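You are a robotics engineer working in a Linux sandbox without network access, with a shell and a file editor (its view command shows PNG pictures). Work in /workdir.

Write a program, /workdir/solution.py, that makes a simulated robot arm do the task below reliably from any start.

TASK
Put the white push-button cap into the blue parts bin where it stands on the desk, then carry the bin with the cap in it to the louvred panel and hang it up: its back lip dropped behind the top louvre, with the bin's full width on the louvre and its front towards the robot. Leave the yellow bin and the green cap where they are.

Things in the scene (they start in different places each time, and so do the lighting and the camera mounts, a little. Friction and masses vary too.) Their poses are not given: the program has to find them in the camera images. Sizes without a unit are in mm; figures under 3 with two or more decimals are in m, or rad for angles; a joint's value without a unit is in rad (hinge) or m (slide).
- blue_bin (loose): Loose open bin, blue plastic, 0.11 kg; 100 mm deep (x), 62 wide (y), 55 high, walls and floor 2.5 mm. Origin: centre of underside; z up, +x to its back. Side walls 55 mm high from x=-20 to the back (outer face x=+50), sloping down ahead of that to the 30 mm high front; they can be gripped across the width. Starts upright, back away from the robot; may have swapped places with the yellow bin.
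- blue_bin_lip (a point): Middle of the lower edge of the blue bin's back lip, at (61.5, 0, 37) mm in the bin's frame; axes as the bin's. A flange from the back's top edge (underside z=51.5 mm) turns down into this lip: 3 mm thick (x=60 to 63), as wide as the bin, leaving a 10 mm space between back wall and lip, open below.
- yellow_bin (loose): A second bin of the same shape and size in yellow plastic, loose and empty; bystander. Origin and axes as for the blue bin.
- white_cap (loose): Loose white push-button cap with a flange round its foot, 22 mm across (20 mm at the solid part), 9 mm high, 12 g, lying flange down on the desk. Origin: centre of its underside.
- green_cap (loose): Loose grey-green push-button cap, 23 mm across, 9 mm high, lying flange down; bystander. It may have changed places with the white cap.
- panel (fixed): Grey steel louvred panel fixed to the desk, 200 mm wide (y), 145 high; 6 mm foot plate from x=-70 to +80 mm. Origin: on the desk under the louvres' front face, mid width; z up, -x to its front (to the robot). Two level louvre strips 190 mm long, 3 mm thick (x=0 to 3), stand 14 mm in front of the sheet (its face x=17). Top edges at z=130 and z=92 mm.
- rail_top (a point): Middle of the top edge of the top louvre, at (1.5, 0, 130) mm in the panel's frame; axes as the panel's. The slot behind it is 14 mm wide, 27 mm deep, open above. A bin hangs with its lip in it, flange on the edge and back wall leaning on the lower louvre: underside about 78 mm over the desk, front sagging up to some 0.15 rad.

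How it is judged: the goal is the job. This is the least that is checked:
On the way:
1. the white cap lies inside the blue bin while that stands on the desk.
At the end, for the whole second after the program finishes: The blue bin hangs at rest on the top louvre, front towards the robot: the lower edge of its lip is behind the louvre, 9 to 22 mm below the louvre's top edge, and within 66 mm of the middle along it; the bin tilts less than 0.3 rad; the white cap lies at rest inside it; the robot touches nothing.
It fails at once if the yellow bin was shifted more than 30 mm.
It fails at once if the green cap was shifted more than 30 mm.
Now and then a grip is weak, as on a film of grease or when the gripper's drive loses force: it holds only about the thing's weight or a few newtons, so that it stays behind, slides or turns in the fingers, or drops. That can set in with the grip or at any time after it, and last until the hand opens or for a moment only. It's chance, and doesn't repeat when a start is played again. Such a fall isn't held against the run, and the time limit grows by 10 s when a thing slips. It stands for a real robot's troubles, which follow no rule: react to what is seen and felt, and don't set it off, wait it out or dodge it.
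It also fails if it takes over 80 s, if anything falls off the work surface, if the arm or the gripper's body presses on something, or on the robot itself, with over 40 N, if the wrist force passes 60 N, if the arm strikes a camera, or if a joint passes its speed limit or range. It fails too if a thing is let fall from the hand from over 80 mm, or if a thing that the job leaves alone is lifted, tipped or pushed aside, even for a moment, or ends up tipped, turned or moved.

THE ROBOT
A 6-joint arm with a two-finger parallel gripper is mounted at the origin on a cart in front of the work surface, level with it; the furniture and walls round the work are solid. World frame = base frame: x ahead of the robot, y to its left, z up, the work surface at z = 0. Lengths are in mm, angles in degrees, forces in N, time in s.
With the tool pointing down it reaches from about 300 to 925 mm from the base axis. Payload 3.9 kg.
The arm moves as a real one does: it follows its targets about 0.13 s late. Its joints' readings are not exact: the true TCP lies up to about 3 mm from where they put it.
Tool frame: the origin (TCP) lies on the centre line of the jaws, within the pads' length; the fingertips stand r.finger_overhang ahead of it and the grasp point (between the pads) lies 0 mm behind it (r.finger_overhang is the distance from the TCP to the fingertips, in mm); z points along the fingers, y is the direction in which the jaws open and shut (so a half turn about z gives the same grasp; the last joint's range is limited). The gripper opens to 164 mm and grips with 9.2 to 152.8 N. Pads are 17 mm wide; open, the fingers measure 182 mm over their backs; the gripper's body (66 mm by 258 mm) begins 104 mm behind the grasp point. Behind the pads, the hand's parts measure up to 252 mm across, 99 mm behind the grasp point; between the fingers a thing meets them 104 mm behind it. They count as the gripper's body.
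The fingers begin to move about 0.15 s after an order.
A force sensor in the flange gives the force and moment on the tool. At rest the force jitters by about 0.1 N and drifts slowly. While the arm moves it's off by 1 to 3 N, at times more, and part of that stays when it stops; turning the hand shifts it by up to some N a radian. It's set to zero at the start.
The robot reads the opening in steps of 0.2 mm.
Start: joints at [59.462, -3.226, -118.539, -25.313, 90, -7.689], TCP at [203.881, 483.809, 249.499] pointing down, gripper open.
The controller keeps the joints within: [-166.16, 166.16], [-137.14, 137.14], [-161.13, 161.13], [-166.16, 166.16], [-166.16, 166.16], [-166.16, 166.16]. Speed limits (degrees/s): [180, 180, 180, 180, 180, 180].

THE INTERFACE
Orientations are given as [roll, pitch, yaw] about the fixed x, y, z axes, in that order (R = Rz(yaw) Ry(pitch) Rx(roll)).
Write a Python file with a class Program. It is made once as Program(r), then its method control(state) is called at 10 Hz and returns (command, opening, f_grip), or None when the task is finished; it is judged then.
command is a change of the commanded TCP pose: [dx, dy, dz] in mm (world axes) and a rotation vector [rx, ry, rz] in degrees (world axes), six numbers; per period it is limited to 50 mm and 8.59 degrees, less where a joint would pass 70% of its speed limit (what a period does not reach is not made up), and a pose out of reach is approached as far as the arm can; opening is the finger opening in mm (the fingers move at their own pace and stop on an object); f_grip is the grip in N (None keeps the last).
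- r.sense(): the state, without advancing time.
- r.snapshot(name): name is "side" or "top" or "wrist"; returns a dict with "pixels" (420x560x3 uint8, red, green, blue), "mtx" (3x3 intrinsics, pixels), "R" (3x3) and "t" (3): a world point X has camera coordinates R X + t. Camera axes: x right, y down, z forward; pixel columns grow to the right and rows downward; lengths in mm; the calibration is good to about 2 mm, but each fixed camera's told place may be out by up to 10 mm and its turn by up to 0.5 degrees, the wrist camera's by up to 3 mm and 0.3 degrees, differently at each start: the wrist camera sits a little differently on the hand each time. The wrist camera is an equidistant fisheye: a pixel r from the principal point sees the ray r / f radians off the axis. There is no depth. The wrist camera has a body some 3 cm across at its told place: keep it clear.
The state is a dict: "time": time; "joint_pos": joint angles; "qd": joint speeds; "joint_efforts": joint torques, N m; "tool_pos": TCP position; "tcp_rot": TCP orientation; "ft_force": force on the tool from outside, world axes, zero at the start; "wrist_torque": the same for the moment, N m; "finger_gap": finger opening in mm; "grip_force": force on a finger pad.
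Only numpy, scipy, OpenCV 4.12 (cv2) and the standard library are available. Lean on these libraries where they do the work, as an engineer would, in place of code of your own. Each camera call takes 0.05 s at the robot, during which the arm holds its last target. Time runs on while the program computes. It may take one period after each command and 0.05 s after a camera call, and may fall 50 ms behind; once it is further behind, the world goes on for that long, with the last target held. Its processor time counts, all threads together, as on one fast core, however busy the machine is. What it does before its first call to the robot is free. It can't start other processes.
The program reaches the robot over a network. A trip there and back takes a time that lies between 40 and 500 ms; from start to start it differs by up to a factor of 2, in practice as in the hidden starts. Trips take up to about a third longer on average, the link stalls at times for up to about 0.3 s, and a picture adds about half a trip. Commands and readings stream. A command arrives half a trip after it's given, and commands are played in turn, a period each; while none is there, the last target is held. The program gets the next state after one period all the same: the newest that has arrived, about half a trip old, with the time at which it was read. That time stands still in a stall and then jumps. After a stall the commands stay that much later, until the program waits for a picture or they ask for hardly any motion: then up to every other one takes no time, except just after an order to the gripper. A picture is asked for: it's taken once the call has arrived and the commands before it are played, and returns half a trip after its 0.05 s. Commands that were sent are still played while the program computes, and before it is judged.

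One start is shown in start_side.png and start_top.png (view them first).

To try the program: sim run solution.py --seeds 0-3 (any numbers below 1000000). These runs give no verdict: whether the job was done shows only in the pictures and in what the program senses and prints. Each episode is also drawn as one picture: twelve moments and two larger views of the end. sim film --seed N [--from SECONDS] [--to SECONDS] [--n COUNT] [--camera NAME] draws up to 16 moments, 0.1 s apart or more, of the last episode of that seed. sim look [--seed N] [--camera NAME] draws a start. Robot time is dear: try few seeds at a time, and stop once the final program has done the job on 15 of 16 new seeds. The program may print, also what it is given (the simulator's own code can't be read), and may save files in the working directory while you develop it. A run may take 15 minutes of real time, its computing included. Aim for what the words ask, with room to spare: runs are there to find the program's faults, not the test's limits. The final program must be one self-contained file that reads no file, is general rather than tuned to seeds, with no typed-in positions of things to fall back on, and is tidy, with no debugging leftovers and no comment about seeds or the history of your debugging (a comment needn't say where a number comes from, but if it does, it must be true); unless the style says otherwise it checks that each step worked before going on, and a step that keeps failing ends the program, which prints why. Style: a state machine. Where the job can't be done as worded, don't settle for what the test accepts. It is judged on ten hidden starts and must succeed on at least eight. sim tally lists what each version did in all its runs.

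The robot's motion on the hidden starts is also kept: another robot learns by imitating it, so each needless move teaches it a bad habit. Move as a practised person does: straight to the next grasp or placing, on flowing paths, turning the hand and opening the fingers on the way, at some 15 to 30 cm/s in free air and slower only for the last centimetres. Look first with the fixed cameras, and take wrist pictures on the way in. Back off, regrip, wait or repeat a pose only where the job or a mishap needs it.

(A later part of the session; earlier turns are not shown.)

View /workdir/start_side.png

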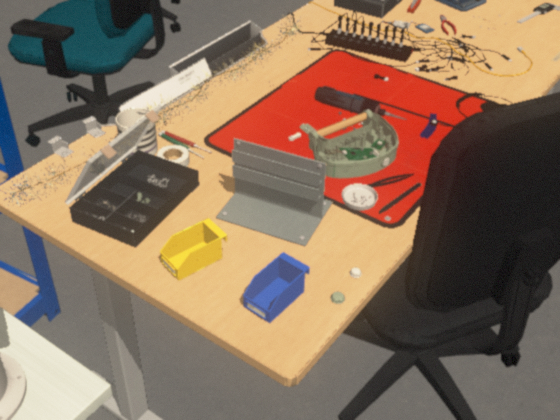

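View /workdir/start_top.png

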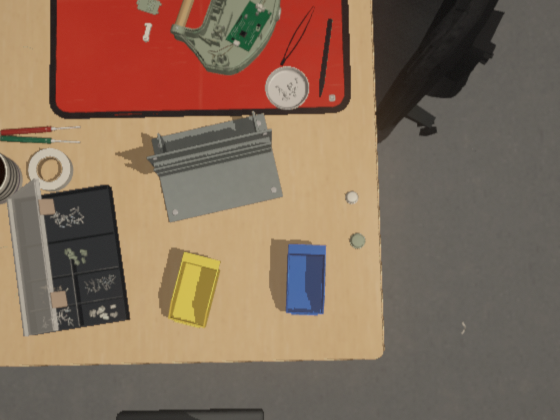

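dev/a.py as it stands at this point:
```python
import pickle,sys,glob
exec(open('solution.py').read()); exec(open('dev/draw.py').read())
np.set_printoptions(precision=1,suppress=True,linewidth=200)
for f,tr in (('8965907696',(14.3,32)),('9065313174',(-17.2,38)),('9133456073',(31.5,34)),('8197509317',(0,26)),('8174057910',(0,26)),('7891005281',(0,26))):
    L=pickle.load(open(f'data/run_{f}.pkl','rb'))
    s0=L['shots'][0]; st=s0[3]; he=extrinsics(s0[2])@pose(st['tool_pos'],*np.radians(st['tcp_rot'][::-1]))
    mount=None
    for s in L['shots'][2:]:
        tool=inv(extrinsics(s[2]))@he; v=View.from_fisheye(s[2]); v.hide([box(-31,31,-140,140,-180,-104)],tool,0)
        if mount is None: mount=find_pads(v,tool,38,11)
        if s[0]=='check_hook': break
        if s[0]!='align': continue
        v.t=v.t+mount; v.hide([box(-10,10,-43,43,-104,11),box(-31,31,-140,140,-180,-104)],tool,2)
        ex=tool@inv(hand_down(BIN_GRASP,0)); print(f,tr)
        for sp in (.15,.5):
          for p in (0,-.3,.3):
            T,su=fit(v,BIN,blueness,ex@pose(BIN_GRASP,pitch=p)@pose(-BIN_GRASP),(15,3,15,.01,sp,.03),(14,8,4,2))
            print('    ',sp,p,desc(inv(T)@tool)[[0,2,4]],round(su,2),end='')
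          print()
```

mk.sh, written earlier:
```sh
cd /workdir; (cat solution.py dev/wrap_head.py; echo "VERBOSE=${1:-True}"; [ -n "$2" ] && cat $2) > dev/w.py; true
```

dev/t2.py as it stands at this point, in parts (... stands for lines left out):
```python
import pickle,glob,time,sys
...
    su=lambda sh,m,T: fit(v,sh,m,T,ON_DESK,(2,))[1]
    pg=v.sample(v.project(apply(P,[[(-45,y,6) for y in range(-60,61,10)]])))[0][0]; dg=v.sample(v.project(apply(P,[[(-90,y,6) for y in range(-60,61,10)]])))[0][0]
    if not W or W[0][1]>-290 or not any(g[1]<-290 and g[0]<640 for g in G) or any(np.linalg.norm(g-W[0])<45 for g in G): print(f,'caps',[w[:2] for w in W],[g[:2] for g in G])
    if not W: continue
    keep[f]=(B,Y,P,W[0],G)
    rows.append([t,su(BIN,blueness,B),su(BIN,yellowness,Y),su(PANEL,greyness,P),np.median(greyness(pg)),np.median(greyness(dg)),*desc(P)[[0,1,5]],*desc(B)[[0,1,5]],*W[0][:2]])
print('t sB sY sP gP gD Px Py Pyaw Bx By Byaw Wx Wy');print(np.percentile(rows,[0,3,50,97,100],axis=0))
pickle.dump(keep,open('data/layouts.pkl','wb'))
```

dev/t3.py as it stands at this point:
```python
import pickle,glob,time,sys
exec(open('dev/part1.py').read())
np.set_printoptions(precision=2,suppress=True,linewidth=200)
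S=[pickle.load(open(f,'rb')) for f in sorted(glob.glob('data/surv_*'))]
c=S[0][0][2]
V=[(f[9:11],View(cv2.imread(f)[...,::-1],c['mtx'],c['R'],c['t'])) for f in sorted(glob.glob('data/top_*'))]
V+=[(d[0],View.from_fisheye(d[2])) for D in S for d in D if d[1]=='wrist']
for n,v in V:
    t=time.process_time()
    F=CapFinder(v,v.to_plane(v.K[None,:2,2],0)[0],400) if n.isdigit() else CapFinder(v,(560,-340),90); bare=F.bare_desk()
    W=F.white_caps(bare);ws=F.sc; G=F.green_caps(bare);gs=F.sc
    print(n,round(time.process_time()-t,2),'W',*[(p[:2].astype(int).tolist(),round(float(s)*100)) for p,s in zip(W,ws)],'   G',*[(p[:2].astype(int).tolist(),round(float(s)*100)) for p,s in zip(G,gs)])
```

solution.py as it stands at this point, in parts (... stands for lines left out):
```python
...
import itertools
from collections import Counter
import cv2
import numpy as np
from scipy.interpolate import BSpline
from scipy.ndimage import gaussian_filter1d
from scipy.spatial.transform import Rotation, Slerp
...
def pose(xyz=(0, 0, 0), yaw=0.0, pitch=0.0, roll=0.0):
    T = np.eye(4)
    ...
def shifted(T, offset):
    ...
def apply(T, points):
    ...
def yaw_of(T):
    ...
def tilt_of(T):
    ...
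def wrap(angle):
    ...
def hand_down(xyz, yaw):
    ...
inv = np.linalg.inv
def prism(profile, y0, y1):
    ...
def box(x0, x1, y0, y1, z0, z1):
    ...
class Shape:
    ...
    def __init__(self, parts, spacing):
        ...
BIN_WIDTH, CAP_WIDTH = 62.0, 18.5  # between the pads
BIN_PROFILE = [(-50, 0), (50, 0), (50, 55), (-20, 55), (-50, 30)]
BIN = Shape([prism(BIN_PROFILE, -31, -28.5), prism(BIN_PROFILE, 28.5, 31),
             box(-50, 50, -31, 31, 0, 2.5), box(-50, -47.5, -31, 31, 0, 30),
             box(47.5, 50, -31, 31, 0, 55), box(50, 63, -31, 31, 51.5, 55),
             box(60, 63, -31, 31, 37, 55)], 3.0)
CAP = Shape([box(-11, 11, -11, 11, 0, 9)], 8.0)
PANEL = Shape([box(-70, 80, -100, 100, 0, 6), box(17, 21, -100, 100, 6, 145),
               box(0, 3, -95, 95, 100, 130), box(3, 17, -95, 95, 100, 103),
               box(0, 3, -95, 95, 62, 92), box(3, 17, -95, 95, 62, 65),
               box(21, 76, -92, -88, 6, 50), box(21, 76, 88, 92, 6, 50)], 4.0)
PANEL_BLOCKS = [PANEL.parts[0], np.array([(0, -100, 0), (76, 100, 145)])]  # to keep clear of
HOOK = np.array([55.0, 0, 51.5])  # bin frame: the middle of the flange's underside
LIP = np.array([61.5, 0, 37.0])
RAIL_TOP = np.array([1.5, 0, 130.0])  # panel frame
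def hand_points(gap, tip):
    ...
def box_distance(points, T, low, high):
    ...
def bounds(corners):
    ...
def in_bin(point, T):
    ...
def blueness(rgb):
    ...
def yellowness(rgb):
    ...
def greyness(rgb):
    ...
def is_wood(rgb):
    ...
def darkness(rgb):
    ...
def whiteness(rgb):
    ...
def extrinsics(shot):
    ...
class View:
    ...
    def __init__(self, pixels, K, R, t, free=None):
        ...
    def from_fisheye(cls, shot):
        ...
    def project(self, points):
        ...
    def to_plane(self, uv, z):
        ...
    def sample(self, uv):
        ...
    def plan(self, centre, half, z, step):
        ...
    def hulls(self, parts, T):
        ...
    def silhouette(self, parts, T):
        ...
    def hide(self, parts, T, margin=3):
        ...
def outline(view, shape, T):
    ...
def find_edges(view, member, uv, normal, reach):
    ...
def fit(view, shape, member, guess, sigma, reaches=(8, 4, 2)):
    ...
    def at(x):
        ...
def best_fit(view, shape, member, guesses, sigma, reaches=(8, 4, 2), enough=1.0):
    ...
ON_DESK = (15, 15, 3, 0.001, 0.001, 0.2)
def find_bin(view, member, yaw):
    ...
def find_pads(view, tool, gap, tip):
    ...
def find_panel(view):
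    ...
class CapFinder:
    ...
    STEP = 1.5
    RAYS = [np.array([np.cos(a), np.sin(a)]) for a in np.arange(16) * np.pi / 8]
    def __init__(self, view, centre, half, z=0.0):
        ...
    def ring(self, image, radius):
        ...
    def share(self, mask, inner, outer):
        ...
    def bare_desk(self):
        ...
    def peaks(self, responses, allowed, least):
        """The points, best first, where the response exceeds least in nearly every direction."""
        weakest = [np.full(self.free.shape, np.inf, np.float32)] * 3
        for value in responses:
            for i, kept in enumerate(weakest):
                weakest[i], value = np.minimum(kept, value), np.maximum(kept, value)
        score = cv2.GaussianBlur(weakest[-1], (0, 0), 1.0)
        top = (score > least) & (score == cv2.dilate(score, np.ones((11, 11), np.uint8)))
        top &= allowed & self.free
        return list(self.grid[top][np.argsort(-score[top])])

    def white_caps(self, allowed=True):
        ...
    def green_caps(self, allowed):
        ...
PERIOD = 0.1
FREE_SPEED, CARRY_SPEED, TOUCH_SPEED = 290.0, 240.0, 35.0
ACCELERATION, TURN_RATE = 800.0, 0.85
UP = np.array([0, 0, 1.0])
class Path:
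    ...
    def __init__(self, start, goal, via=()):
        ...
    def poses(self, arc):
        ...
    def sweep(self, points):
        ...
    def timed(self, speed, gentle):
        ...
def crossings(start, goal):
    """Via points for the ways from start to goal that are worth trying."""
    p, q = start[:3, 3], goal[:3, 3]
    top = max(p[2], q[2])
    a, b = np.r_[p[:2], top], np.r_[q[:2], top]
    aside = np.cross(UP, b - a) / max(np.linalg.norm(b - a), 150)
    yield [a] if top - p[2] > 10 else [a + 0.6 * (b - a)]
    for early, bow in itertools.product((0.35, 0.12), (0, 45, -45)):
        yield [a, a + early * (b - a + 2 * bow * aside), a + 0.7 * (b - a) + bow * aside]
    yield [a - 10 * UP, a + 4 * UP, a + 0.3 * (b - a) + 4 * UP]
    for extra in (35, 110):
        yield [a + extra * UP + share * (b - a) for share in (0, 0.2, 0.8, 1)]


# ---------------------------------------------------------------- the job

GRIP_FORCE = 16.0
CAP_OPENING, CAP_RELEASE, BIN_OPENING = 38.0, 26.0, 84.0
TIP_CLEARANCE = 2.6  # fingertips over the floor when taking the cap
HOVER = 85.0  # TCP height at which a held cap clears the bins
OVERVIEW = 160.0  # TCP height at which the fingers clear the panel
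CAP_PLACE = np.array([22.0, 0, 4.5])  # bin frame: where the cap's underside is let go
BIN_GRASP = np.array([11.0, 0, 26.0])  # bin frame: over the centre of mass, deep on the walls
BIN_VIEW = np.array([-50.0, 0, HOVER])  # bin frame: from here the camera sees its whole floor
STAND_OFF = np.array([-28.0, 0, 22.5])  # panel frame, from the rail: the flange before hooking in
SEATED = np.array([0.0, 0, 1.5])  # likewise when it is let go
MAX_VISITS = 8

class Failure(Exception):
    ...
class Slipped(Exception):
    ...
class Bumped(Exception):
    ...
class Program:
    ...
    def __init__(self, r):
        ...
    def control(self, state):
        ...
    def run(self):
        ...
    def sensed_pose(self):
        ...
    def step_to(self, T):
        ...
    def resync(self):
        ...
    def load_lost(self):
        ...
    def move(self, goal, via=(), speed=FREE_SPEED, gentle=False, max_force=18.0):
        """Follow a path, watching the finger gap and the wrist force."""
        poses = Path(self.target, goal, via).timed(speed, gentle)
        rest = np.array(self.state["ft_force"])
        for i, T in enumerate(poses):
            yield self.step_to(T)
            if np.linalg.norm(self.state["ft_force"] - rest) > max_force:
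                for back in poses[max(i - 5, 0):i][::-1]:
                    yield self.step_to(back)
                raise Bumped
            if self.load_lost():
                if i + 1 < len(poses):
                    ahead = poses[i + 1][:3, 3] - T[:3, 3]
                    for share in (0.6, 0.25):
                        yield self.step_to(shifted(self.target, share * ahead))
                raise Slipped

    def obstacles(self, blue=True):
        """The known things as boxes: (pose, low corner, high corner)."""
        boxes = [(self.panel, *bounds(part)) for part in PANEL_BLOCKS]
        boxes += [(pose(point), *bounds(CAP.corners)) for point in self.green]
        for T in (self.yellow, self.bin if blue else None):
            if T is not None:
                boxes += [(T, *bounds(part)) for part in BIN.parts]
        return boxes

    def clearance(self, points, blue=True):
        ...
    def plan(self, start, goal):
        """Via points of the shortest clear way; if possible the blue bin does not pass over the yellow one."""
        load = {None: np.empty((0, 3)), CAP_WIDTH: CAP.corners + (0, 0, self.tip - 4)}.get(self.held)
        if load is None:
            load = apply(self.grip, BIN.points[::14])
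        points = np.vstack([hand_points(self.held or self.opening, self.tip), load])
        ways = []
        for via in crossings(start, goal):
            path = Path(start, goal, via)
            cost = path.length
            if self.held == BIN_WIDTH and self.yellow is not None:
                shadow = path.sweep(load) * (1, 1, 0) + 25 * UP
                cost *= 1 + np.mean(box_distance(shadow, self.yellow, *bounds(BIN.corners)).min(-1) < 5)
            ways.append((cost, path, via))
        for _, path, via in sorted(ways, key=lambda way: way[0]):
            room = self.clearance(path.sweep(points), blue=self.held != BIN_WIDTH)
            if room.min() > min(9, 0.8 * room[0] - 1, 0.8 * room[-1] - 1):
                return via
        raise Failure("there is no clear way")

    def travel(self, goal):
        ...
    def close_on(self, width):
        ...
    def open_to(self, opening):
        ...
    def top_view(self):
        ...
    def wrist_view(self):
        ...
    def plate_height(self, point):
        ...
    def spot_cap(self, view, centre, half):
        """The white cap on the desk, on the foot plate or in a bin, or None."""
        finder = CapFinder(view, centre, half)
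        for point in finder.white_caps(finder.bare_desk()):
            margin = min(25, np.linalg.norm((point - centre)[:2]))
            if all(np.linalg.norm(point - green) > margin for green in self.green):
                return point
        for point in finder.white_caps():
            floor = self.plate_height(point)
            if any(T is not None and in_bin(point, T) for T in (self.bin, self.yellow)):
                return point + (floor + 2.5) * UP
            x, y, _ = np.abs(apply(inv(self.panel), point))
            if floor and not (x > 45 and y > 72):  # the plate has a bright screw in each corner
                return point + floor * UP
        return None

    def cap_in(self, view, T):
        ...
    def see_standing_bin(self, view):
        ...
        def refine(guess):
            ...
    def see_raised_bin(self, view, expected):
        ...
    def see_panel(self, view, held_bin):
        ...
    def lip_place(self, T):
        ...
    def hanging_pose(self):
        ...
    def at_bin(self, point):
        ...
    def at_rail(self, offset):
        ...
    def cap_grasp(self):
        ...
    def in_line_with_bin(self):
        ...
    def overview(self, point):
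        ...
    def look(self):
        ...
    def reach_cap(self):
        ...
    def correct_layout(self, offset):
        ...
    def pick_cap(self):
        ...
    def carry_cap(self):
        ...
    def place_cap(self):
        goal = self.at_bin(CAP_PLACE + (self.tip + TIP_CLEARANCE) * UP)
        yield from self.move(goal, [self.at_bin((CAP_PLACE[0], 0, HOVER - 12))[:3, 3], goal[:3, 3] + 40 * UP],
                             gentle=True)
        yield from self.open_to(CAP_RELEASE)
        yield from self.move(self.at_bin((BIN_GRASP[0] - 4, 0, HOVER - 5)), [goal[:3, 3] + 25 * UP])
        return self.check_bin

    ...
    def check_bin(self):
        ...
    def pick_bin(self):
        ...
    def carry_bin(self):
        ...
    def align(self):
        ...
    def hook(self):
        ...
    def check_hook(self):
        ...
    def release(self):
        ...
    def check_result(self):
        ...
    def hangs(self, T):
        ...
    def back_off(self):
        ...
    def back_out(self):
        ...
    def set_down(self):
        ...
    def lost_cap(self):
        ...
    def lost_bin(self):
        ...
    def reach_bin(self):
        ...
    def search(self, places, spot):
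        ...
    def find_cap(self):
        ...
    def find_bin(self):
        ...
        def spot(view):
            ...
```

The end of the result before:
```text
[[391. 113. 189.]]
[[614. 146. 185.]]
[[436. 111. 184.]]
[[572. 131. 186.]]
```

```bash
cd /workdir; sed -i 's/else \[a + 0.6 \* (b - a)\]/else [a + 0.7 * (b - a)]/' solution.py; cat > dev/a.py <<'E'
import pickle,glob
exec(open('solution.py').read())
K=pickle.load(open('data/layouts.pkl','rb'))
c=pickle.load(open(sorted(glob.glob('data/surv_*'))[0],'rb'))[0][2]
v=View(c['pixels'],c['mtx'],c['R'],c['t'])
ref=cv2.cvtColor(pickle.load(open(sorted(glob.glob('data/surv_*'))[1],'rb'))[0][2]['pixels'],cv2.COLOR_RGB2GRAY)[200:320,48:130]
out=[]
for f,(B,Y,P,W,G) in K.items():
    _,m,_,p=cv2.minMaxLoc(cv2.matchTemplate(cv2.imread(f,0),ref,cv2.TM_CCOEFF_NORMED))
    latch=v.to_plane(np.array([[p[0]-48+65.,p[1]-200+287.]]),184)[0]
    L=max((B,Y),key=lambda T:T[1,3])
    d=min(box_distance(latch[None],hand_down(apply(L,(x,0,19)),yaw_of(L)),np.array([-33,-129,-250]),np.array([33,129,-104]))[0] for x in(11,22))
    out.append((m,d))
print(np.percentile(out,[0,2,50,100],axis=0))
E
python3 dev/a.py
(echo "WHEN='carry_bin';TICK=4"; cat dev/inj_drop.py) > dev/i.py; sh dev/mk.sh False dev/i.py; sim run dev/w.py --seeds 16-17
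(echo "WHEN='hook';TICK=9"; cat dev/inj_drop.py) > dev/i.py; sh dev/mk.sh False dev/i.py; sim run dev/w.py --seeds 21-21
(echo "WHEN='place_cap';TICK=3"; cat dev/inj_drop.py) > dev/i.py; sh dev/mk.sh False dev/i.py; sim run dev/w.py --seeds 23-23
```

```text
[[ 0.84203833 14.65293373]
 [ 0.86715707 19.15922252]
 [ 0.94409513 42.41849775]
 [ 0.98213583 67.93565729]]
seed 16: ran (25.14 s, 1.12 s of it while the program computed)
  peaks (forces smoothed over 0.04 s; joint_speed as a share of its limit): {'wrist_N': 3.78, 'joint_speed': 0.27}
  printed:
    /workdir/data/run_9785227763.pkl
    look@0.2 reach_cap@0.2 pick_cap@4.9  [yaw 18 bin 18 room 34] carry_cap@6.9 place_cap@8.5 check_bin@10.6 pick_bin@11.1 carry_bin@12.5 INJECT drop [ 447.07 -247.26   71.71]
       *** WEAK 13.2 carry_bin gf 0.0 [ 447. -246.   69.]
    carry_bin: lost the grip
    lost_bin@13.9    *** end 13.9 lost_bin gf 0.0 [ 527. -209.  128.]
    find_bin@14.0 reach_bin@15.5 check_bin@16.6 pick_bin@17.0 carry_bin@18.6 align@20.5 P0.83       grip [  12.1   -0.3   26.7 -179.9    1.1   -0. ] hook 
    hook@20.8 check_hook@21.8 P0.84       grip [  12.1   -0.3   26.3 -179.9    0.7    0.1] hook [ 0.78 -0.16  1.38]
    release@22.1 check_result@23.3 Done: the bin hangs on the top louvre with the cap in it.
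seed 17: ran (25.0 s, 0.42 s of it while the program computed)
  peaks (forces smoothed over 0.04 s; joint_speed as a share of its limit): {'wrist_N': 3.69, 'joint_speed': 0.26}
  printed:
    /workdir/data/run_9785226161.pkl
    look@0.2 reach_cap@0.2 pick_cap@4.7  [yaw 9 bin 9 room 7] carry_cap@6.6 place_cap@9.0 check_bin@11.0 pick_bin@11.4 carry_bin@12.8 INJECT drop [459.75 -84.68  66.32]
       *** WEAK 13.5 carry_bin gf 0.0 [459. -84.  62.]
    carry_bin: lost the grip
    lost_bin@14.2    *** end 14.2 lost_bin gf 0.0 [ 583. -120.  124.]
    find_bin@14.3 reach_bin@15.8 check_bin@16.8 pick_bin@17.3 carry_bin@18.9 align@20.2 P0.70       grip [  12.    -0.2   26.  -180.     1.3    0.1] hook 
    hook@20.5 check_hook@21.6 P0.81       grip [  12.1   -0.2   25.7 -180.     1.2    0.2] hook [0.82 0.21 2.  ]
    release@21.9 check_result@23.1 Done: the bin hangs on the top louvre with the cap in it.
seed 16 drawn, picture: /workdir/pics/film_36_16.png
seed 17 drawn, picture: /workdir/pics/film_36_17.png
2 run
seed 21: ran (18.62 s, 0.43 s of it while the program computed)
  peaks (forces smoothed over 0.04 s; joint_speed as a share of its limit): {'wrist_N': 3.51, 'joint_speed': 0.28}
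  printed:
    /workdir/data/run_9988223241.pkl
    look@0.2 reach_cap@0.2 pick_cap@4.8  [yaw -8 bin -8 room 31] carry_cap@6.4 place_cap@8.7 check_bin@10.8 pick_bin@11.3 carry_bin@12.7 align@14.0 P0.85       grip [ 11.   -0.3  27.1 180.    1.3  -0. ] hook 
    hook@14.3 INJECT drop [633.96 -70.06 107.83]
    check_hook@15.3 P0.79       grip [ 11.4  -0.3  32.7 180.    4.2   0. ] hook [-0.5  -0.02 -1.88]
    release@15.6 check_result@16.8 Done: the bin hangs on the top louvre with the cap in it.
seed 21 drawn, picture: /workdir/pics/film_37_21.png
1 run
seed 23: ran (20.09 s, 0.33 s of it while the program computed)
  peaks (forces smoothed over 0.04 s; joint_speed as a share of its limit): {'wrist_N': 42.64, 'joint_speed': 0.26}
  printed:
    /workdir/data/run_76708580.pkl
    look@0.3 reach_cap@0.3 pick_cap@5.2  [yaw -4 bin -4 room 33] carry_cap@6.9 place_cap@8.6 INJECT drop [ 475.92 -265.45   69.37]
       *** WEAK 9.3 place_cap gf 0.0 [ 475. -265.   72.]
       *** end 9.5 place_cap gf 0.0 [ 478. -266.   47.]
    check_bin@10.9 pick_bin@11.4 carry_bin@13.0 align@15.0 P0.75       grip [  10.9   -0.3   25.5 -180.     1.1    0.2] hook 
    hook@15.5 check_hook@16.4 P0.80       grip [  10.9   -0.2   25.2 -180.     1.     0.1] hook [0.53 0.08 1.49]
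    release@16.8 check_result@18.1 Done: the bin hangs on the top louvre with the cap in it.
seed 23 drawn, picture: /workdir/pics/film_38_23.png
1 run
```

```bash
cd /workdir; python3 - <<'E'
s=open('solution.py').read()
a="CAP_PLACE = np.array([22.0, 0, 4.5])  # bin frame: where the cap's underside is let go"
assert a in s
s=s.replace(a,"CAP_PLACE = np.array([22.0, 0, 25.0])  # bin frame: TCP on letting go, tips just clear of a fallen cap")
a=s.index("        goal = self.at_bin(CAP_PLACE +"); b=s.index("        yield from self.open_to(CAP_RELEASE)",a)
s=s[:a]+'''        goal = self.at_bin(CAP_PLACE)
        yield from self.move(goal, [goal[:3, 3] + height * UP for height in (48, 35)], gentle=True)
'''+s[b:]
open('solution.py','w').write(s)
E
cat solution.py; python3 -m pyflakes solution.py; awk 'length>120' solution.py
```

```text
"""Put the white cap into the blue bin, then hang the bin on the top louvre.

The top camera gives the rough layout.  The wrist camera, calibrated against the
fingertips, refines each thing just before it is needed, by fitting the outline of
its known shape.  Lengths are in mm, angles in rad; poses are 4x4 matrices.
"""
import itertools
from collections import Counter

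import cv2
import numpy as np
from scipy.interpolate import BSpline
from scipy.ndimage import gaussian_filter1d
from scipy.spatial.transform import Rotation, Slerp

cv2.setNumThreads(1)


# ---------------------------------------------------------------- geometry

def pose(xyz=(0, 0, 0), yaw=0.0, pitch=0.0, roll=0.0):
    T = np.eye(4)
    T[:3, :3] = Rotation.from_euler("xyz", [roll, pitch, yaw]).as_matrix()
    T[:3, 3] = xyz
    return T


def shifted(T, offset):
    """T moved by an offset in world axes."""
    return pose(offset) @ T


def apply(T, points):
    return np.asarray(points, float) @ T[:3, :3].T + T[:3, 3]


def yaw_of(T):
    return np.arctan2(T[1, 0], T[0, 0])


def tilt_of(T):
    return np.arccos(min(abs(T[2, 2]), 1.0))


def wrap(angle):
    return (angle + np.pi) % (2 * np.pi) - np.pi


def hand_down(xyz, yaw):
    """Tool pose pointing down, the wrist camera on the side that yaw points to."""
    return pose(xyz, yaw, roll=np.pi)


inv = np.linalg.inv


def prism(profile, y0, y1):
    """The two end faces of a convex (x, z) profile drawn out along y."""
    return np.array([[(x, y, z) for x, z in profile] for y in (y0, y1)], float)


def box(x0, x1, y0, y1, z0, z1):
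    return prism([(x0, z0), (x1, z0), (x1, z1), (x0, z1)], y0, y1)


class Shape:
    """A union of convex prisms, with points sampled along their edges."""

    def __init__(self, parts, spacing):
        self.parts = [part.reshape(-1, 3) for part in parts]
        points, tangents = [], []
        for a, b in parts:
            ends = np.vstack([np.roll(a, 1, 0), np.roll(b, 1, 0), b])
            for p, q in zip(np.vstack([a, b, a]), ends):
                length = np.linalg.norm(q - p)
                n = max(1, round(length / spacing))
                points.append(p + np.outer((np.arange(n) + 0.5) / n, q - p))
                tangents.append(np.tile((q - p) / length, (n, 1)))
        self.points, self.tangents = np.vstack(points), np.vstack(tangents)
        self.corners = np.vstack(self.parts)


BIN_WIDTH, CAP_WIDTH = 62.0, 18.5  # between the pads
BIN_PROFILE = [(-50, 0), (50, 0), (50, 55), (-20, 55), (-50, 30)]
BIN = Shape([prism(BIN_PROFILE, -31, -28.5), prism(BIN_PROFILE, 28.5, 31),
             box(-50, 50, -31, 31, 0, 2.5), box(-50, -47.5, -31, 31, 0, 30),
             box(47.5, 50, -31, 31, 0, 55), box(50, 63, -31, 31, 51.5, 55),
             box(60, 63, -31, 31, 37, 55)], 3.0)
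CAP = Shape([box(-11, 11, -11, 11, 0, 9)], 8.0)
PANEL = Shape([box(-70, 80, -100, 100, 0, 6), box(17, 21, -100, 100, 6, 145),
               box(0, 3, -95, 95, 100, 130), box(3, 17, -95, 95, 100, 103),
               box(0, 3, -95, 95, 62, 92), box(3, 17, -95, 95, 62, 65),
               box(21, 76, -92, -88, 6, 50), box(21, 76, 88, 92, 6, 50)], 4.0)

PANEL_BLOCKS = [PANEL.parts[0], np.array([(0, -100, 0), (76, 100, 145)])]  # to keep clear of
HOOK = np.array([55.0, 0, 51.5])  # bin frame: the middle of the flange's underside
LIP = np.array([61.5, 0, 37.0])
RAIL_TOP = np.array([1.5, 0, 130.0])  # panel frame


def hand_points(gap, tip):
    """Points on the fingers, and round the underside of the gripper's body with 10 mm to spare."""
    fingers = [(x, side * (gap / 2 + y), z) for x in (-9.5, 0, 9.5) for side in (-1, 1)
               for y in (0, 11) for z in (tip, -15, -45)]
    body = [(x, y, -99) for x in (-43, 43) for y in np.linspace(-139, 139, 25)]
    body += [(x, y, -99) for x in np.linspace(-32, 32, 7) for y in (-139, 139)]
    return np.array(fingers + body)


def box_distance(points, T, low, high):
    """Distance of points from a box given in the frame T; negative inside."""
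    local = apply(inv(T), points)
    d = np.maximum(low - local, local - high)
    return np.linalg.norm(np.maximum(d, 0), axis=-1) + np.minimum(d.max(-1), 0)


def bounds(corners):
    return corners.min(0), corners.max(0)


def in_bin(point, T):
    x, y, _ = apply(inv(T), point)
    return abs(x) < 45 and abs(y) < 26


# ---------------------------------------------------------------- vision

def blueness(rgb):
    r, g, b = np.moveaxis(rgb, -1, 0)
    return np.clip((b - r) / (r + g + b + 30) / 0.25, 0, 1)


def yellowness(rgb):
    r, g, b = np.moveaxis(rgb, -1, 0)
    return np.clip(((np.minimum(r, g) - b) / (np.maximum(r, g) + 10) - 0.25) / 0.25, 0, 1)


def greyness(rgb):
    """High on neutral colours, low on the wooden desk, lit or shaded."""
    r, g, b = np.moveaxis(rgb, -1, 0)
    return np.clip(1.2 - (0.25 * r + 0.75 * g - b) / (r + g + b + 30) / 0.07, 0, 1.2)


def is_wood(rgb):
    return (greyness(rgb) < 0.55) & (rgb[..., 1] > 0.6 * rgb[..., 0])


def darkness(rgb):
    return -np.log(rgb.mean(-1) + 20)


def whiteness(rgb):
    return np.log(np.minimum.reduce(np.moveaxis(rgb, -1, 0).copy()) + 20)


def extrinsics(shot):
    return np.vstack([np.c_[shot["R"], shot["t"]], (0, 0, 0, 1)])


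class View:
    """A picture as a pinhole camera sees it, with a mask of the pixels that show the scene."""

    def __init__(self, pixels, K, R, t, free=None):
        self.rgb = pixels.astype(np.float32)
        self.K, self.R, self.t = K, R, t
        self.free = np.ones(pixels.shape[:2], np.uint8) if free is None else free

    @classmethod
    def from_fisheye(cls, shot):
        f = shot["mtx"][0, 0]
        K = np.array([[f, 0, 380], [0, f, 270], [0, 0, 1]])
        maps = cv2.fisheye.initUndistortRectifyMap(shot["mtx"], np.zeros(4), np.eye(3), K, (760, 340), cv2.CV_32FC1)
        free = cv2.remap(np.ones(shot["pixels"].shape[:2], np.uint8), *maps, cv2.INTER_NEAREST)
        return cls(cv2.remap(shot["pixels"], *maps, cv2.INTER_LINEAR), K, shot["R"], shot["t"], free)

    def project(self, points):
        p = (points @ self.R.T + self.t) @ self.K.T
        return p[..., :2] / np.maximum(p[..., 2:], 1.0)

    def to_plane(self, uv, z):
        """Where the rays of pixels meet the level plane at height z."""
        origin = -self.R.T @ self.t
        rays = np.c_[uv, np.ones(len(uv))] @ inv(self.K).T @ self.R
        return origin + rays * ((z - origin[2]) / rays[:, 2:])

    def sample(self, uv):
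        """Colours at an array of pixels, and whether each shows the scene."""
        uv = uv.astype(np.float32)
        return (cv2.remap(self.rgb, uv, None, cv2.INTER_LINEAR),
                cv2.remap(self.free, uv, None, cv2.INTER_NEAREST) > 0)

    def plan(self, centre, half, z, step):
        """The plane at height z round centre as a map: world points, colours, visibility."""
        axis = np.arange(-half, half + step / 2, step)
        x, y = np.meshgrid(centre[0] + axis, centre[1] + axis)
        grid = np.dstack([x, y, np.full_like(x, z)])
        H = self.K @ np.column_stack([self.R[:, :2] * step, self.R @ grid[0, 0] + self.t])
        rgb, free = (cv2.warpPerspective(image, H, x.shape, flags=mode | cv2.WARP_INVERSE_MAP)
                     for image, mode in ((self.rgb, cv2.INTER_LINEAR), (self.free, cv2.INTER_NEAREST)))
        return grid, rgb, free > 0

    def hulls(self, parts, T):
        return [cv2.convexHull(self.project(apply(T, part.reshape(-1, 3))).astype(np.float32))[:, 0]
                for part in parts]

    def silhouette(self, parts, T):
        mask = np.zeros_like(self.free)
        for hull in self.hulls(parts, T):
            cv2.fillConvexPoly(mask, np.round(np.clip(hull, -8000, 8000) * 4).astype(np.int32), 1, shift=2)
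        return mask

    def hide(self, parts, T, margin=3):
        """Leave the pixels covered by these parts out of later fits."""
        kernel = np.ones((2 * margin + 1,) * 2, np.uint8)
        self.free = self.free & (1 - cv2.dilate(self.silhouette(parts, T), kernel))


def outline(view, shape, T):
    """The shape's edge points on its silhouette, their pixels and outward normals."""
    uv = view.project(apply(T, shape.points))
    along = view.project(apply(T, shape.points + shape.tangents)) - uv
    length = np.linalg.norm(along, axis=1, keepdims=True)
    normal = along[:, ::-1] * (1, -1) / np.maximum(length, 1e-9)
    probes = np.vstack([uv + 0.1 * normal, uv - 0.1 * normal])
    covered = np.zeros(len(probes), bool)
    for hull in view.hulls(shape.parts, T):
        inward = (np.roll(hull, -1, 0) - hull)[:, ::-1] * (-1, 1)
        covered |= (inward @ probes.T >= (inward * hull).sum(1)[:, None]).all(0)
    ahead, behind = covered.reshape(2, -1)
    normal[ahead] *= -1
    keep = (ahead != behind) & (length[:, 0] > 0.3 * np.median(length))
    return shape.points[keep], uv[keep], normal[keep]


def find_edges(view, member, uv, normal, reach):
    """Along each normal, the offset at which member drops: offsets, visible, found."""
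    s = np.arange(-reach - 2, reach + 2.1, 0.5)
    rgb, free = view.sample(uv[:, None] + s[:, None] * normal[:, None])
    level = member(rgb)
    drop = (level[:, :-4] - level[:, 4:]) * (free[:, :-4] & free[:, 4:])
    best = np.argmax(drop * np.exp(-0.5 * (s[2:-2] / (reach + 1)) ** 2), axis=1)
    rows = np.arange(len(uv))[:, None]
    window = np.clip(best[:, None] + np.arange(-1, 5), 0, len(s) - 2)
    change = np.linalg.norm(np.diff(rgb, axis=1), axis=2)[rows, window] ** 2 + 1e-6
    offset = (change * (s[window] + 0.25)).sum(1) / change.sum(1)
    visible = free[:, np.abs(s) <= 2].all(1)
    return offset, visible, visible & (drop[rows[:, 0], best] > 0.2)


def fit(view, shape, member, guess, sigma, reaches=(8, 4, 2)):
    """Fit a shape's outline to the edge of the region where member is high.

    sigma is the uncertainty of guess along and about its own axes.  Returns the pose
    and the share of the visible outline that lies on an edge.
    """
    def at(x):
        return guess @ pose(x[:3], x[5], x[4], x[3])

    sigma = np.asarray(sigma, float)
    x, support = np.zeros(6), 0.0
    for reach in reaches:
        points, uv, normal = outline(view, shape, at(x))
        offset, visible, found = find_edges(view, member, uv, normal, reach)
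        if found.sum() < 8:
            return at(x), 0.0
        points, uv, normal, offset = points[found], uv[found], normal[found], offset[found]
        J = np.column_stack([((view.project(apply(at(x + d), points)) - uv) * normal).sum(1)
                             for d in np.diag(sigma * 1e-3)]) * 1e3
        step = np.zeros(6)
        for scale in np.geomspace(reach, max(reach / 4, 0.5), 5):
            weight = 1 / (1 + ((offset - J @ step) / scale) ** 2)
            step = np.linalg.solve(J.T * weight @ J + np.eye(6), J.T * weight @ offset - x / sigma)
        x = x + step * sigma
        support = (np.abs(offset - J @ step) < 1.0).sum() / visible.sum()
    return at(x), support


def best_fit(view, shape, member, guesses, sigma, reaches=(8, 4, 2), enough=1.0):
    """The best supported fit from guesses in order of likelihood; stops at one that is good enough."""
    best = None, 0.0
    for guess in guesses:
        result = fit(view, shape, member, guess, sigma, reaches)
        if result[1] > best[1] + 0.04:
            best = result
        if best[1] >= enough:
            break
    return best


ON_DESK = (15, 15, 3, 0.001, 0.001, 0.2)


def find_bin(view, member, yaw):
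    """An upright bin of this colour anywhere in the view, its back within 90 degrees of yaw."""
    level, contours, guesses = member(view.rgb) * view.free, [], []
    for threshold in (0.6, 0.33):
        mask = cv2.morphologyEx((level > threshold).astype(np.uint8), cv2.MORPH_CLOSE, np.ones((3, 3), np.uint8))
        contours += cv2.findContours(mask, cv2.RETR_EXTERNAL, cv2.CHAIN_APPROX_SIMPLE)[0]
    for contour in contours:
        if cv2.contourArea(contour) < 500:
            continue
        centre, size, angle = cv2.minAreaRect(view.to_plane(contour[:, 0], 45)[:, :2].astype(np.float32))
        for axis, (length, width) in ((angle, size), (angle + 90, size[::-1])):
            if 50 < width < 105 and 0.8 * width < length < 160:
                heading = yaw + wrap(2 * (np.radians(axis) - yaw)) / 2
                guesses.append(pose((*centre, 0), heading) @ pose((length / 2 - 63, 0, 0)))
    T, support = best_fit(view, BIN, member, guesses, ON_DESK, (10, 6, 3, 2), enough=0.8)
    return T if support > 0.45 else None


def find_pads(view, tool, gap, tip):
    """How far the black finger pads appear from where the tool pose puts them (camera axes)."""
    reach = 9
    pads = [box(-8.5, 8.5, side * gap / 2, side * (gap / 2 + 3), -45, tip) for side in (-1, 1)]
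    inside = view.silhouette(pads, tool) & view.free
    around = cv2.dilate(inside, np.ones((5, 5), np.uint8)) & view.free & (1 - inside)
    x, y, w, h = cv2.boundingRect(around)
    template = (inside / inside.sum() - around / around.sum())[y:y + h, x:x + w].astype(np.float32)
    patch = darkness(view.rgb[y - reach:y + h + reach, x - reach:x + w + reach])
    _, contrast, _, place = cv2.minMaxLoc(cv2.matchTemplate(patch, template, cv2.TM_CCORR))
    shift = np.array(place) - reach
    if contrast < 0.25 or np.abs(shift).max() == reach:
        return None
    depth = (view.R @ apply(tool, (0, 0, tip)) + view.t)[2]
    return np.r_[shift * depth / view.K[0, 0], 0]


def find_panel(view):
    """The panel: a grey foot plate with desk ahead of it and beside it, facing the robot."""
    step = 7.0
    centre = view.to_plane(view.K[None, :2, 2], 0)[0]
    grid, rgb, free = view.plan(centre, 440, 6, step)
    grey = (greyness(rgb) > 0.55) * np.clip(rgb.mean(-1) / 45 - 0.5, 0, 1) * (blueness(rgb) < 0.5)
    desk = (is_wood(rgb) & free).astype(np.float32)
    u, v = np.meshgrid(*[np.arange(-20, 21) * step] * 2)
    peaks = []
    for yaw in np.radians(np.arange(-35, 36, 7)):
        x, y = u * np.cos(yaw) + v * np.sin(yaw), np.abs(v * np.cos(yaw) - u * np.sin(yaw))
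        plate = (x > -70) & (x < 80) & (y < 100)
        ahead = (x > -90) & (x < -70) & (y < 100)
        beside = (x > -70) & (x < 30) & (y > 100) & (y < 120)
        score = (cv2.filter2D(grey, -1, plate / plate.sum()) ** 2
                 * cv2.filter2D(desk, -1, ahead / ahead.sum() + beside / beside.sum()))
        for _ in range(2):
            _, top, _, (col, row) = cv2.minMaxLoc(score)
            peaks.append((top, pose((*grid[row, col, :2], 0), yaw)))
            cv2.circle(score, (col, row), 15, 0, -1)
    guesses = []
    for _, T in sorted(peaks, key=lambda peak: -peak[0]):
        if sum(np.linalg.norm((T - other)[:3, 3]) < 100 for other in guesses) < 3:
            guesses.append(T)
    T, support = best_fit(view, PANEL, greyness, guesses[:8], ON_DESK, (8, 5, 3, 2), enough=0.8)
    return T if support > 0.62 else None


class CapFinder:
    """Looks for caps round centre on a floor at height z, in a plan view of that floor."""

    STEP = 1.5
< truncated lines 360-697 >
...None

    def cap_in(self, view, T):
        """Whether the white cap is seen in a bin with this pose."""
        centre = apply(T, (0, 0, 2.5))
        return any(in_bin(point, T) for point in CapFinder(view, centre, 75, centre[2]).white_caps())

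    def see_standing_bin(self, view):
        """Update the pose of the standing blue bin; returns whether it is seen."""
        def refine(guess):
            return fit(view, BIN, blueness, guess, (10, 10, 4, 0.005, 0.005, 0.1), (14, 8, 4, 2))

        T, support = refine(self.bin)
        if support < 0.85:
            found = find_bin(view, blueness, yaw_of(self.bin))
            if found is not None:
                T, support = max((T, support), refine(found), key=lambda result: result[1])
        if support > 0.6:
            self.bin = T
        return support > 0.6

    def see_raised_bin(self, view, expected):
        """The blue bin near this pose, where it may have slid down or tipped; None if not seen."""
        guesses = (expected @ pose(BIN_GRASP - slide * UP, pitch=pitch) @ pose(-BIN_GRASP)
                   for pitch in (0, 0.3, -0.3, 0.6, -0.6) for slide in (0, 15, 30))
        T, support = best_fit(view, BIN, blueness, guesses, (12, 3, 12, 0.01, 0.25, 0.03), (14, 8, 4, 2), 0.93)
        return T if support > 0.7 else None

    def see_panel(self, view, held_bin):
        """Refine the panel's pose from the part that the bin does not cover."""
        view.hide(BIN.parts, held_bin)
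        guesses = (self.panel @ pose((x, y, 0)) for x, y in ((0, 0), (10, 0), (-10, 0), (0, 10), (0, -10)))
        T, support = best_fit(view, PANEL, greyness, guesses, (8, 8, 4, 0.005, 0.005, 0.04), (12, 6, 3, 2), 0.7)
        if support > 0.45:
            self.panel = T
        return support > 0.45

    def lip_place(self, T):
        """The lip of a bin at T: whether it is over the slot, and how far below the louvre's top."""
        x, y, z = apply(inv(self.panel) @ T, LIP)
        return 3 < x < 17 and abs(y) < 60, RAIL_TOP[2] - z

    def hanging_pose(self):
        return self.panel @ pose(RAIL_TOP, pitch=-0.08) @ pose(-HOOK)

    # ------------------------------------------------------------ poses of the hand

    def at_bin(self, point):
        """The hand at a point of the standing bin; the height is the robot's own, not the camera's."""
        floor = max(self.plate_height(foot) for foot in apply(self.bin, BIN.parts[2]))
        return hand_down((*apply(self.bin, point)[:2], floor + point[2]), yaw_of(self.bin))

    def at_rail(self, offset):
        """The hand holding the bin square to the panel, its flange at this offset from the rail."""
        level = hand_down((0, 0, 0), 0) @ self.grip
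        tipped = np.arcsin(-level[2, 0])
        turn = pose(yaw=yaw_of(self.panel), pitch=-tipped * (abs(tipped) > 0.07))
        T = turn @ hand_down((0, 0, 0), -yaw_of(level))
        return shifted(T, apply(self.panel, RAIL_TOP + offset) - apply(T @ self.grip, HOOK))

    def cap_grasp(self):
        """The pose and opening for taking the cap: turned as for the bin, unless something is in the way."""
        z = self.cap[2] + self.tip + TIP_CLEARANCE - 0.7 * np.clip(self.cap_misses - 2, 0, 2)
        best = -np.inf, None, None
        for turn, opening in itertools.product(sorted(np.radians(range(-90, 91, 15)), key=abs), (CAP_OPENING, 30)):
            T = hand_down((*self.cap[:2], z), yaw_of(self.bin) + turn)
            points = apply(T, hand_points(opening, self.tip))
            points[:, 2] = np.maximum(points[:, 2], self.cap[2] + 6)  # the floor itself is no obstacle
            room = self.clearance(points)
            best = max(best, (room, T, opening), key=lambda grasp: grasp[0])
            if room > 8:
                break
        if best[0] < 0:
            raise Failure("there is no room for the fingers round the cap")
        return best[1:]

    def in_line_with_bin(self):
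        """Whether the fingers can go down from here without touching the bin's side walls."""
        offset = inv(self.at_bin((0, 0, HOVER))) @ self.target
        return abs(offset[1, 3]) < 8 and abs(yaw_of(offset)) < 0.12

    def overview(self, point):
        """A hand pose from which the wrist camera sees the surroundings of a point."""
        return hand_down((*point[:2], OVERVIEW), yaw_of(self.target)) @ pose((-70, 0, 0))

    # ------------------------------------------------------------ states: the cap

    def look(self):
        view = self.top_view()
        self.bin, self.panel = find_bin(view, blueness, 0), find_panel(view)
        self.yellow = find_bin(view, yellowness, 0)
        if self.bin is not None and self.panel is not None:
            finder = CapFinder(view, (self.bin + self.panel)[:3, 3] / 2, 360)
            bare = finder.bare_desk()
            white = finder.white_caps(bare)
            if white:
                self.cap = white[0]
                self.green = [p for p in finder.green_caps(bare) if np.linalg.norm(p - self.cap) > 28][:3]
                return self.reach_cap
        print("look: the blue bin, the panel or the white cap is not seen")
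        yield np.zeros(6)
        return self.look

    def reach_cap(self):
        grasp, self.opening = self.cap_grasp()
        yield from self.travel(grasp @ pose((-30, 0, self.tip - HOVER)))
        view, _ = self.wrist_view()
        seen = self.spot_cap(view, self.cap, 60)
        if seen is None:
            return self.find_cap
        if self.top_error is None:
            self.correct_layout(seen - self.cap)
        self.cap = seen
        return self.pick_cap

    def correct_layout(self, offset):
        """Shift what the top camera saw by its error, as found with the wrist camera."""
        self.top_error = offset * (1, 1, 0)
        self.bin, self.panel, self.yellow = (None if T is None else shifted(T, self.top_error)
                                             for T in (self.bin, self.panel, self.yellow))
        self.green = [point + self.top_error for point in self.green]

    def pick_cap(self):
        grasp, self.opening = self.cap_grasp()
        yield from self.move(grasp, self.plan(grasp, self.target)[::-1], gentle=True)
        if (yield from self.close_on(CAP_WIDTH)):
            return self.carry_cap
        print("pick_cap: the fingers did not close on the cap")
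        self.last_held = self.cap
        return self.lost_cap

    def carry_cap(self):
        yield from self.travel(self.at_bin((CAP_PLACE[0] - 12, 0, HOVER)))
        if not self.see_standing_bin(self.wrist_view()[0]):
            print("carry_cap: the blue bin is not seen")
            return self.carry_cap
        return self.place_cap if self.in_line_with_bin() else self.carry_cap

    def place_cap(self):
        goal = self.at_bin(CAP_PLACE)
        yield from self.move(goal, [goal[:3, 3] + height * UP for height in (48, 35)], gentle=True)
        yield from self.open_to(CAP_RELEASE)
        yield from self.move(self.at_bin((BIN_GRASP[0] - 4, 0, HOVER - 5)), [goal[:3, 3] + 25 * UP])
        return self.check_bin

    # ------------------------------------------------------------ states: the bin

    def check_bin(self):
        self.opening = BIN_OPENING
        yield np.zeros(6)
        view, _ = self.wrist_view()
        if not self.see_standing_bin(view):
            print("check_bin: the blue bin is not seen")
            return self.find_bin
        if not self.in_line_with_bin():
            return self.reach_bin
        if not (self.cap_in(view, self.bin) or self.cap_found_in_bin):
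            print("check_bin: the cap is not seen in the bin")
            return self.find_cap
        return self.pick_bin

    def pick_bin(self):
        grasp = self.at_bin(BIN_GRASP)
        yield from self.move(grasp, [grasp[:3, 3] + 50 * UP], gentle=True)
        self.cap_found_in_bin = False
        if not (yield from self.close_on(BIN_WIDTH)):
            print("pick_bin: the fingers did not close on the bin")
            yield from self.open_to(BIN_OPENING)
            return self.reach_bin
        self.grip, self.shifts = inv(grasp) @ self.bin, 0
        return self.carry_bin

    def carry_bin(self):
        yield from self.travel(self.at_rail(STAND_OFF))
        return self.align

    def align(self):
        view, tool = self.wrist_view()
        seen = self.see_raised_bin(view, tool @ self.grip)
        if seen is None:
            print("align: the bin is not seen in the hand")
            return self.set_down
        self.grip = inv(tool) @ seen
        if not self.see_panel(view, seen):
            print("align: the panel is not seen well")
            return self.back_out
        if tilt_of(self.grip) > 0.38 or inv(self.grip)[2, 3] > 50 or self.shifts >= 2:
            print("align: the bin has slipped too far")
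            return self.set_down
        ready = self.at_rail(STAND_OFF)
        change = inv(self.target) @ ready
        if np.linalg.norm(change[:3, 3]) > 12 or tilt_of(change) > 0.12:
            self.shifts += 1
            yield from self.move(ready)
            return self.align
        return self.hook

    def hook(self):
        over = SEATED + (0, 0, STAND_OFF[2] - SEATED[2])
        via = [self.at_rail(over + offset)[:3, 3] for offset in ((-22, 0, 0), (-12, 0, 0), (0, 0, 0), (0, 0, -10))]
        try:
            yield from self.move(self.at_rail(SEATED), via, speed=70, gentle=True, max_force=12)
        except Bumped:
            print("hook: the bin met the panel")
        return self.check_hook

    def check_hook(self):
        view, tool = self.wrist_view()
        seen = self.see_raised_bin(view, tool @ self.grip)
        if seen is None:
            return self.back_out
        self.grip = inv(tool) @ seen
        self.see_panel(view, seen)
        over_slot, depth = self.lip_place(self.target @ self.grip)
        if over_slot and depth > 9.5:
            return self.release
        if over_slot and depth > 2:
            yield from self.move(shifted(self.target, (depth - 13) * UP), speed=TOUCH_SPEED)
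            return self.check_hook
        print("check_hook: the lip is not in the slot")
        return self.back_out

    def release(self):
        yield from self.open_to(BIN_OPENING)
        away = hand_down(self.target[:3, 3], yaw_of(self.panel)) @ pose((-40, 0, -60))
        yield from self.move(away, [self.target[:3, 3] + 25 * UP])
        return self.check_result

    def check_result(self):
        yield np.zeros(6)
        view, _ = self.wrist_view()
        seen = self.see_raised_bin(view, self.hanging_pose())
        if seen is None or not self.hangs(seen):
            print("check_result: the bin does not hang on the louvre")
            return self.find_bin
        if not self.cap_in(view, seen):
            raise Failure("the bin hangs, but the cap is not seen in it")
        print("Done: the bin hangs on the top louvre with the cap in it.")
        return None

    def hangs(self, T):
        over_slot, depth = self.lip_place(T)
        return over_slot and 7 < depth < 24 and tilt_of(T) < 0.3

    # ------------------------------------------------------------ states: mishaps

    def back_off(self):
        """After a collision: rise clear, then go on from a fresh look."""
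        if self.held == BIN_WIDTH:
            return self.set_down
        yield from self.move(shifted(self.target, max(HOVER - self.target[2, 3], 10) * UP), max_force=np.inf)
        return self.carry_cap if self.held else self.find_cap

    def back_out(self):
        """Lift the lip clear of the louvre and return to the stand-off."""
        ready = self.at_rail(STAND_OFF)
        top = np.r_[self.target[:2, 3], max(ready[2, 3], self.target[2, 3])]
        self.shifts += 1
        yield from self.move(ready, [top - 3 * UP, top, top], speed=90)
        return self.align

    def set_down(self):
        """Return the bin to where it stood, to take it afresh."""
        T = pose(self.bin[:3, 3], yaw_of(self.bin)) @ inv(self.grip)
        if tilt_of(T) > 0.5:
            T = self.at_bin(BIN_GRASP)
        T = shifted(T, (self.bin[2, 3] + 3 - apply(T @ self.grip, BIN.corners)[:, 2].min()) * UP)
        yield from self.move(T, self.plan(T, self.target)[::-1], CARRY_SPEED, gentle=True, max_force=np.inf)
        yield from self.open_to(BIN_OPENING)
        yield from self.move(self.at_bin(BIN_VIEW), [T[:3, 3] + 40 * UP])
        return self.check_bin

    def lost_cap(self):
        """A cap lost as it was lifted lies where it lay; otherwise it has to be searched for."""
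        self.cap_misses += 1
        yield np.zeros(6)
        return self.reach_cap if np.linalg.norm(self.last_held - self.cap) < 40 else self.find_cap

    def lost_bin(self):
        """Likewise for the bin."""
        yield np.zeros(6)
        return self.reach_bin if np.linalg.norm((self.last_held - self.bin[:3, 3])[:2]) < 45 else self.find_bin

    def reach_bin(self):
        self.opening = BIN_OPENING
        yield from self.travel(self.at_bin(BIN_VIEW))
        return self.check_bin

    def search(self, places, spot):
        """Look over each place with the wrist camera, then with the top camera, until spot(view) gives a point."""
        for place in places:
            yield from self.travel(self.overview(place))
            point = spot(self.wrist_view()[0])
            if point is not None:
                return point
        # The way out of the top camera's view crosses unmapped clutter, so it is taken at start height.
        level = self.home[2, 3] + 20
        aside = hand_down((*(0.75 * self.home + 0.25 * self.target)[:2, 3], level), yaw_of(self.target))
        yield from self.move(aside, [np.r_[self.target[:2, 3], level]])
        point = spot(self.top_view())
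        if point is not None:
            goal = self.overview(point)
            yield from self.move(goal, [np.r_[goal[:2, 3], level]])
        return point

    def find_cap(self):
        near = self.cap if self.last_held is None else self.last_held
        seen = yield from self.search([near, self.bin[:3, 3]], lambda view: self.spot_cap(view, near, 360))
        if seen is None:
            raise Failure("the white cap is not found")
        self.cap, self.cap_found_in_bin = seen, in_bin(seen, self.bin)
        return self.reach_bin if self.cap_found_in_bin else self.reach_cap

    def find_bin(self):
        heading = yaw_of(self.target)

        def spot(view):
            T, support = fit(view, BIN, blueness, self.hanging_pose(), (5, 10, 3, 0.01, 0.08, 0.03), (10, 5, 2))
            if support < 0.8 or not self.hangs(T):
                T = find_bin(view, blueness, heading)
            if T is None:
                return None
            self.bin = T
            return T[:3, 3]

        self.opening = BIN_OPENING
        if (yield from self.search([self.last_held], spot)) is None:
            raise Failure("the blue bin is not found standing upright")
        return self.check_result if self.hangs(self.bin) else self.reach_bin
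```

```bash
cd /workdir; python3 - <<'E'
import re
s=open('solution.py').read()
def rep(a,b,n=1):
    global s
    assert s.count(a)>=1,a
    s=s.replace(a,b)
s=s.replace("def find_bin(view","def detect_bin(view").replace("find_bin(view,","detect_bin(view,").replace("find_panel(","detect_panel(").replace("find_pads(","pad_offset(")
rep('''            if np.linalg.norm(self.state["ft_force"] - rest) > max_force:''','''            force = self.state["ft_force"]
            if np.linalg.norm(force - rest) > max_force and np.linalg.norm(force) > np.linalg.norm(rest):''')
rep('''        load = {None: np.empty((0, 3)), CAP_WIDTH: CAP.corners + (0, 0, self.tip - 4)}.get(self.held)
        if load is None:
            load = apply(self.grip, BIN.points[::14])
''','''        load = np.empty((0, 3))
        if self.held == CAP_WIDTH:
            load = CAP_BLOCK + (self.tip - 5) * UP
        elif self.held == BIN_WIDTH:
            load = apply(self.grip, BIN.points[::14])
''')
rep("CAP = Shape([box(-11, 11, -11, 11, 0, 9)], 8.0)\n","")
rep("CAP.corners","CAP_BLOCK")
rep('''
PANEL_BLOCKS = [PANEL.parts[0], np.array([(0, -100, 0), (76, 100, 145)])]  # to keep clear of
''','''
# Plain boxes, for keeping clear.
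CAP_BLOCK = box(-11, 11, -11, 11, 0, 9).reshape(-1, 3)
PANEL_BLOCKS = [PANEL.parts[0], box(0, 76, -100, 100, 0, 145).reshape(-1, 3)]

''')
rep("LIP = np.array([61.5, 0, 37.0])","LIP = np.array([61.5, 0, 37.0])  # bin frame")
rep('''        if self.held == BIN_WIDTH:
            return self.set_down
''','''        if self.held == BIN_WIDTH:
            at_panel = np.linalg.norm((self.target - self.at_rail(SEATED))[:3, 3]) < 45
            return self.back_out if at_panel else self.set_down
''')
rep('''        grasp = self.at_bin(BIN_GRASP)
        yield from self.move(grasp, [grasp[:3, 3] + 50 * UP], gentle=True)
''','''        grasp = self.bin_grasp()
        yield from self.move(grasp, [np.r_[grasp[:2, 3], self.target[2, 3] - 4]], gentle=True)
''')
rep('''    def in_line_with_bin''','''    def bin_grasp(self):
        """The pose for taking the bin; higher on the walls if the hand would meet the panel."""
        for higher in (0, 18):
            T = self.at_bin(BIN_GRASP + higher * UP)
            if self.clearance(apply(T, hand_points(BIN_OPENING, self.tip)), blue=False) > 0:
                return T
        raise Failure("there is no room for the hand at the bin")

    def in_line_with_bin''')
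a=s.index("        finder = CapFinder(view, centre, half)\n"); b=s.index("    def cap_in")
s=s[:a]+'''        finder = CapFinder(view, centre, half)
        on_desk = finder.white_caps(finder.bare_desk())
        for rank, point in enumerate(on_desk + finder.white_caps()):
            floor, away = self.plate_height(point), np.linalg.norm((point - centre)[:2])
            if any(T is not None and in_bin(point, T) for T in (self.bin, self.yellow)):
                return point + (floor + 2.5) * UP
            x, y, _ = np.abs(apply(inv(self.panel), point))
            is_screw = floor and x > 45 and y > 72  # the plate has a bright one in each corner
            is_green = any(np.linalg.norm(point - green) < min(25, away) for green in self.green)
            if (rank < len(on_desk) or floor or away < 30) and not is_screw and not is_green:
                return point + floor * UP
        return None

'''+s[b:]
rep('''        """The white cap on the desk, on the foot plate or in a bin, or None."""''','''        """The white cap on bare desk, on the foot plate, in a bin or right at centre; else None."""''')
rep("so it is taken at start height","so it is kept above start height")
open('solution.py','w').write(s)
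E
cat > dev/a.py <<'E'
import pickle,sys,glob
src=open('solution.py').read().replace("        return list(self.grid[top]","        self.sc=np.sort(score[top])[::-1]\n        return list(self.grid[top]").replace("    shift = np.array(place) - reach\n","    shift = np.array(place) - reach; CON.append(round(contrast,2))\n")
CON=[]; exec(src)
np.set_printoptions(precision=2,suppress=True,linewidth=200)
ims=[]
for f in sorted(glob.glob('data/run_*')):
    L=pickle.load(open(f,'rb')); s0=L['shots'][0]
    if s0[1]!='wrist' or len(L['shots'])<4: continue
    st=s0[3]; he=extrinsics(s0[2])@pose(st['tool_pos'],*np.radians(st['tcp_rot'][::-1]))
    s=L['shots'][2]; tool=inv(extrinsics(s[2]))@he; v=View.from_fisheye(s[2]); v.hide([box(-31,31,-140,140,-180,-104)],tool,0)
    m=pad_offset(v,tool,s[3]['finger_gap'],11); v.t=v.t+m; v.hide([box(-10,10,-31,31,-104,11),box(-31,31,-140,140,-180,-104)],tool,2)
    F=CapFinder(v,apply(tool,(30,0,80)),60); W=F.white_caps(); i=np.argmin(np.linalg.norm(F.grid-W[0],axis=2))
    sh=F.share(is_wood(F.rgb)&(F.edge<.06),14,24).ravel()[i]
    out=[CON[-1],F.sc,round(float(sh),2)]
    s=[x for x in L['shots'] if x[0]=='check_bin'][0]; tool=inv(extrinsics(s[2]))@he; v=View.from_fisheye(s[2]); v.t=v.t+m; v.hide([box(-10,10,-54,54,-104,11),box(-31,31,-140,140,-180,-104)],tool,2)
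    F=CapFinder(v,apply(tool,(0,0,80)),35,2.5); W=F.white_caps()
    print(f[9:],*out,'inbin',F.sc,apply(inv(tool),W[0])[:2] if W else None)
E
python3 dev/a.py
```

```text
76708580.pkl 0.96 [0.27] 0.64 inbin [0.77] [14.73  2.38]
7891005281.pkl 0.87 [0.37] 0.81 inbin [0.89] [16.37  0.59]
7891150774.pkl 0.93 [0.3] 1.0 inbin [0.98] [14.5  -1.07]
7891397014.pkl 0.86 [0.36] 0.88 inbin [0.88] [14.64  0.43]
7893075255.pkl 0.67 [0.35] 0.89 inbin [0.56] [14.63  0.61]
8149357117.pkl 0.49 [0.31] 1.0 inbin [0.69] [15.    1.18]
8149360787.pkl 0.91 [0.38] 0.75 inbin [1.02] [16.48  0.75]
8149363684.pkl 1.02 [0.38] 1.0 inbin [0.77] [15.04  0.47]
8174057910.pkl 1.02 [0.28] 0.8 inbin [1.01] [14.64  0.16]
8197509317.pkl 0.92 [0.26] 0.91 inbin [0.69] [12.96 -1.22]
8199236140.pkl 0.7 [0.37] 1.0 inbin [0.78] [13.45  0.78]
8216546726.pkl 0.5 [0.07] 0.74 inbin [0.24] [11.44  1.56]
8965907696.pkl 0.92 [0.33] 0.79 inbin [0.99] [15.99  0.85]
9065313174.pkl 0.59 [0.23] 0.58 inbin [0.68] [13.   0.6]
9133456073.pkl 0.95 [0.35] 0.84 inbin [0.86] [16.47  0.93]
9310723867.pkl 0.91 [0.33] 0.78 inbin [0.99] [17.49  0.88]
9365049652.pkl 0.94 [0.35] 0.84 inbin [0.85] [15.04  0.49]
9409496024.pkl 0.97 [0.37] 0.97 inbin [0.98] [14.52 -0.6 ]
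9468360387.pkl 0.5 [0.35] 0.94 inbin [0.77] [16.46  1.03]
9543892838.pkl 1.01 [0.37] 1.0 inbin [1.03] [14.52  0.76]
9543941618.pkl 0.91 [0.36] 1.0 inbin [0.85] [15.99  1.23]
9543942623.pkl 0.64 [0.27] 0.56 inbin [0.68] [16.9   0.88]
9785226161.pkl 0.88 [0.34] 1.0 inbin [0.92] [14.48  1.27]
9785227763.pkl 0.49 [0.35] 0.94 inbin [0.74] [15.03  0.54]
9988223241.pkl 0.89 [0.31] 0.83 inbin [1.09] [16.13 -0.19]
```

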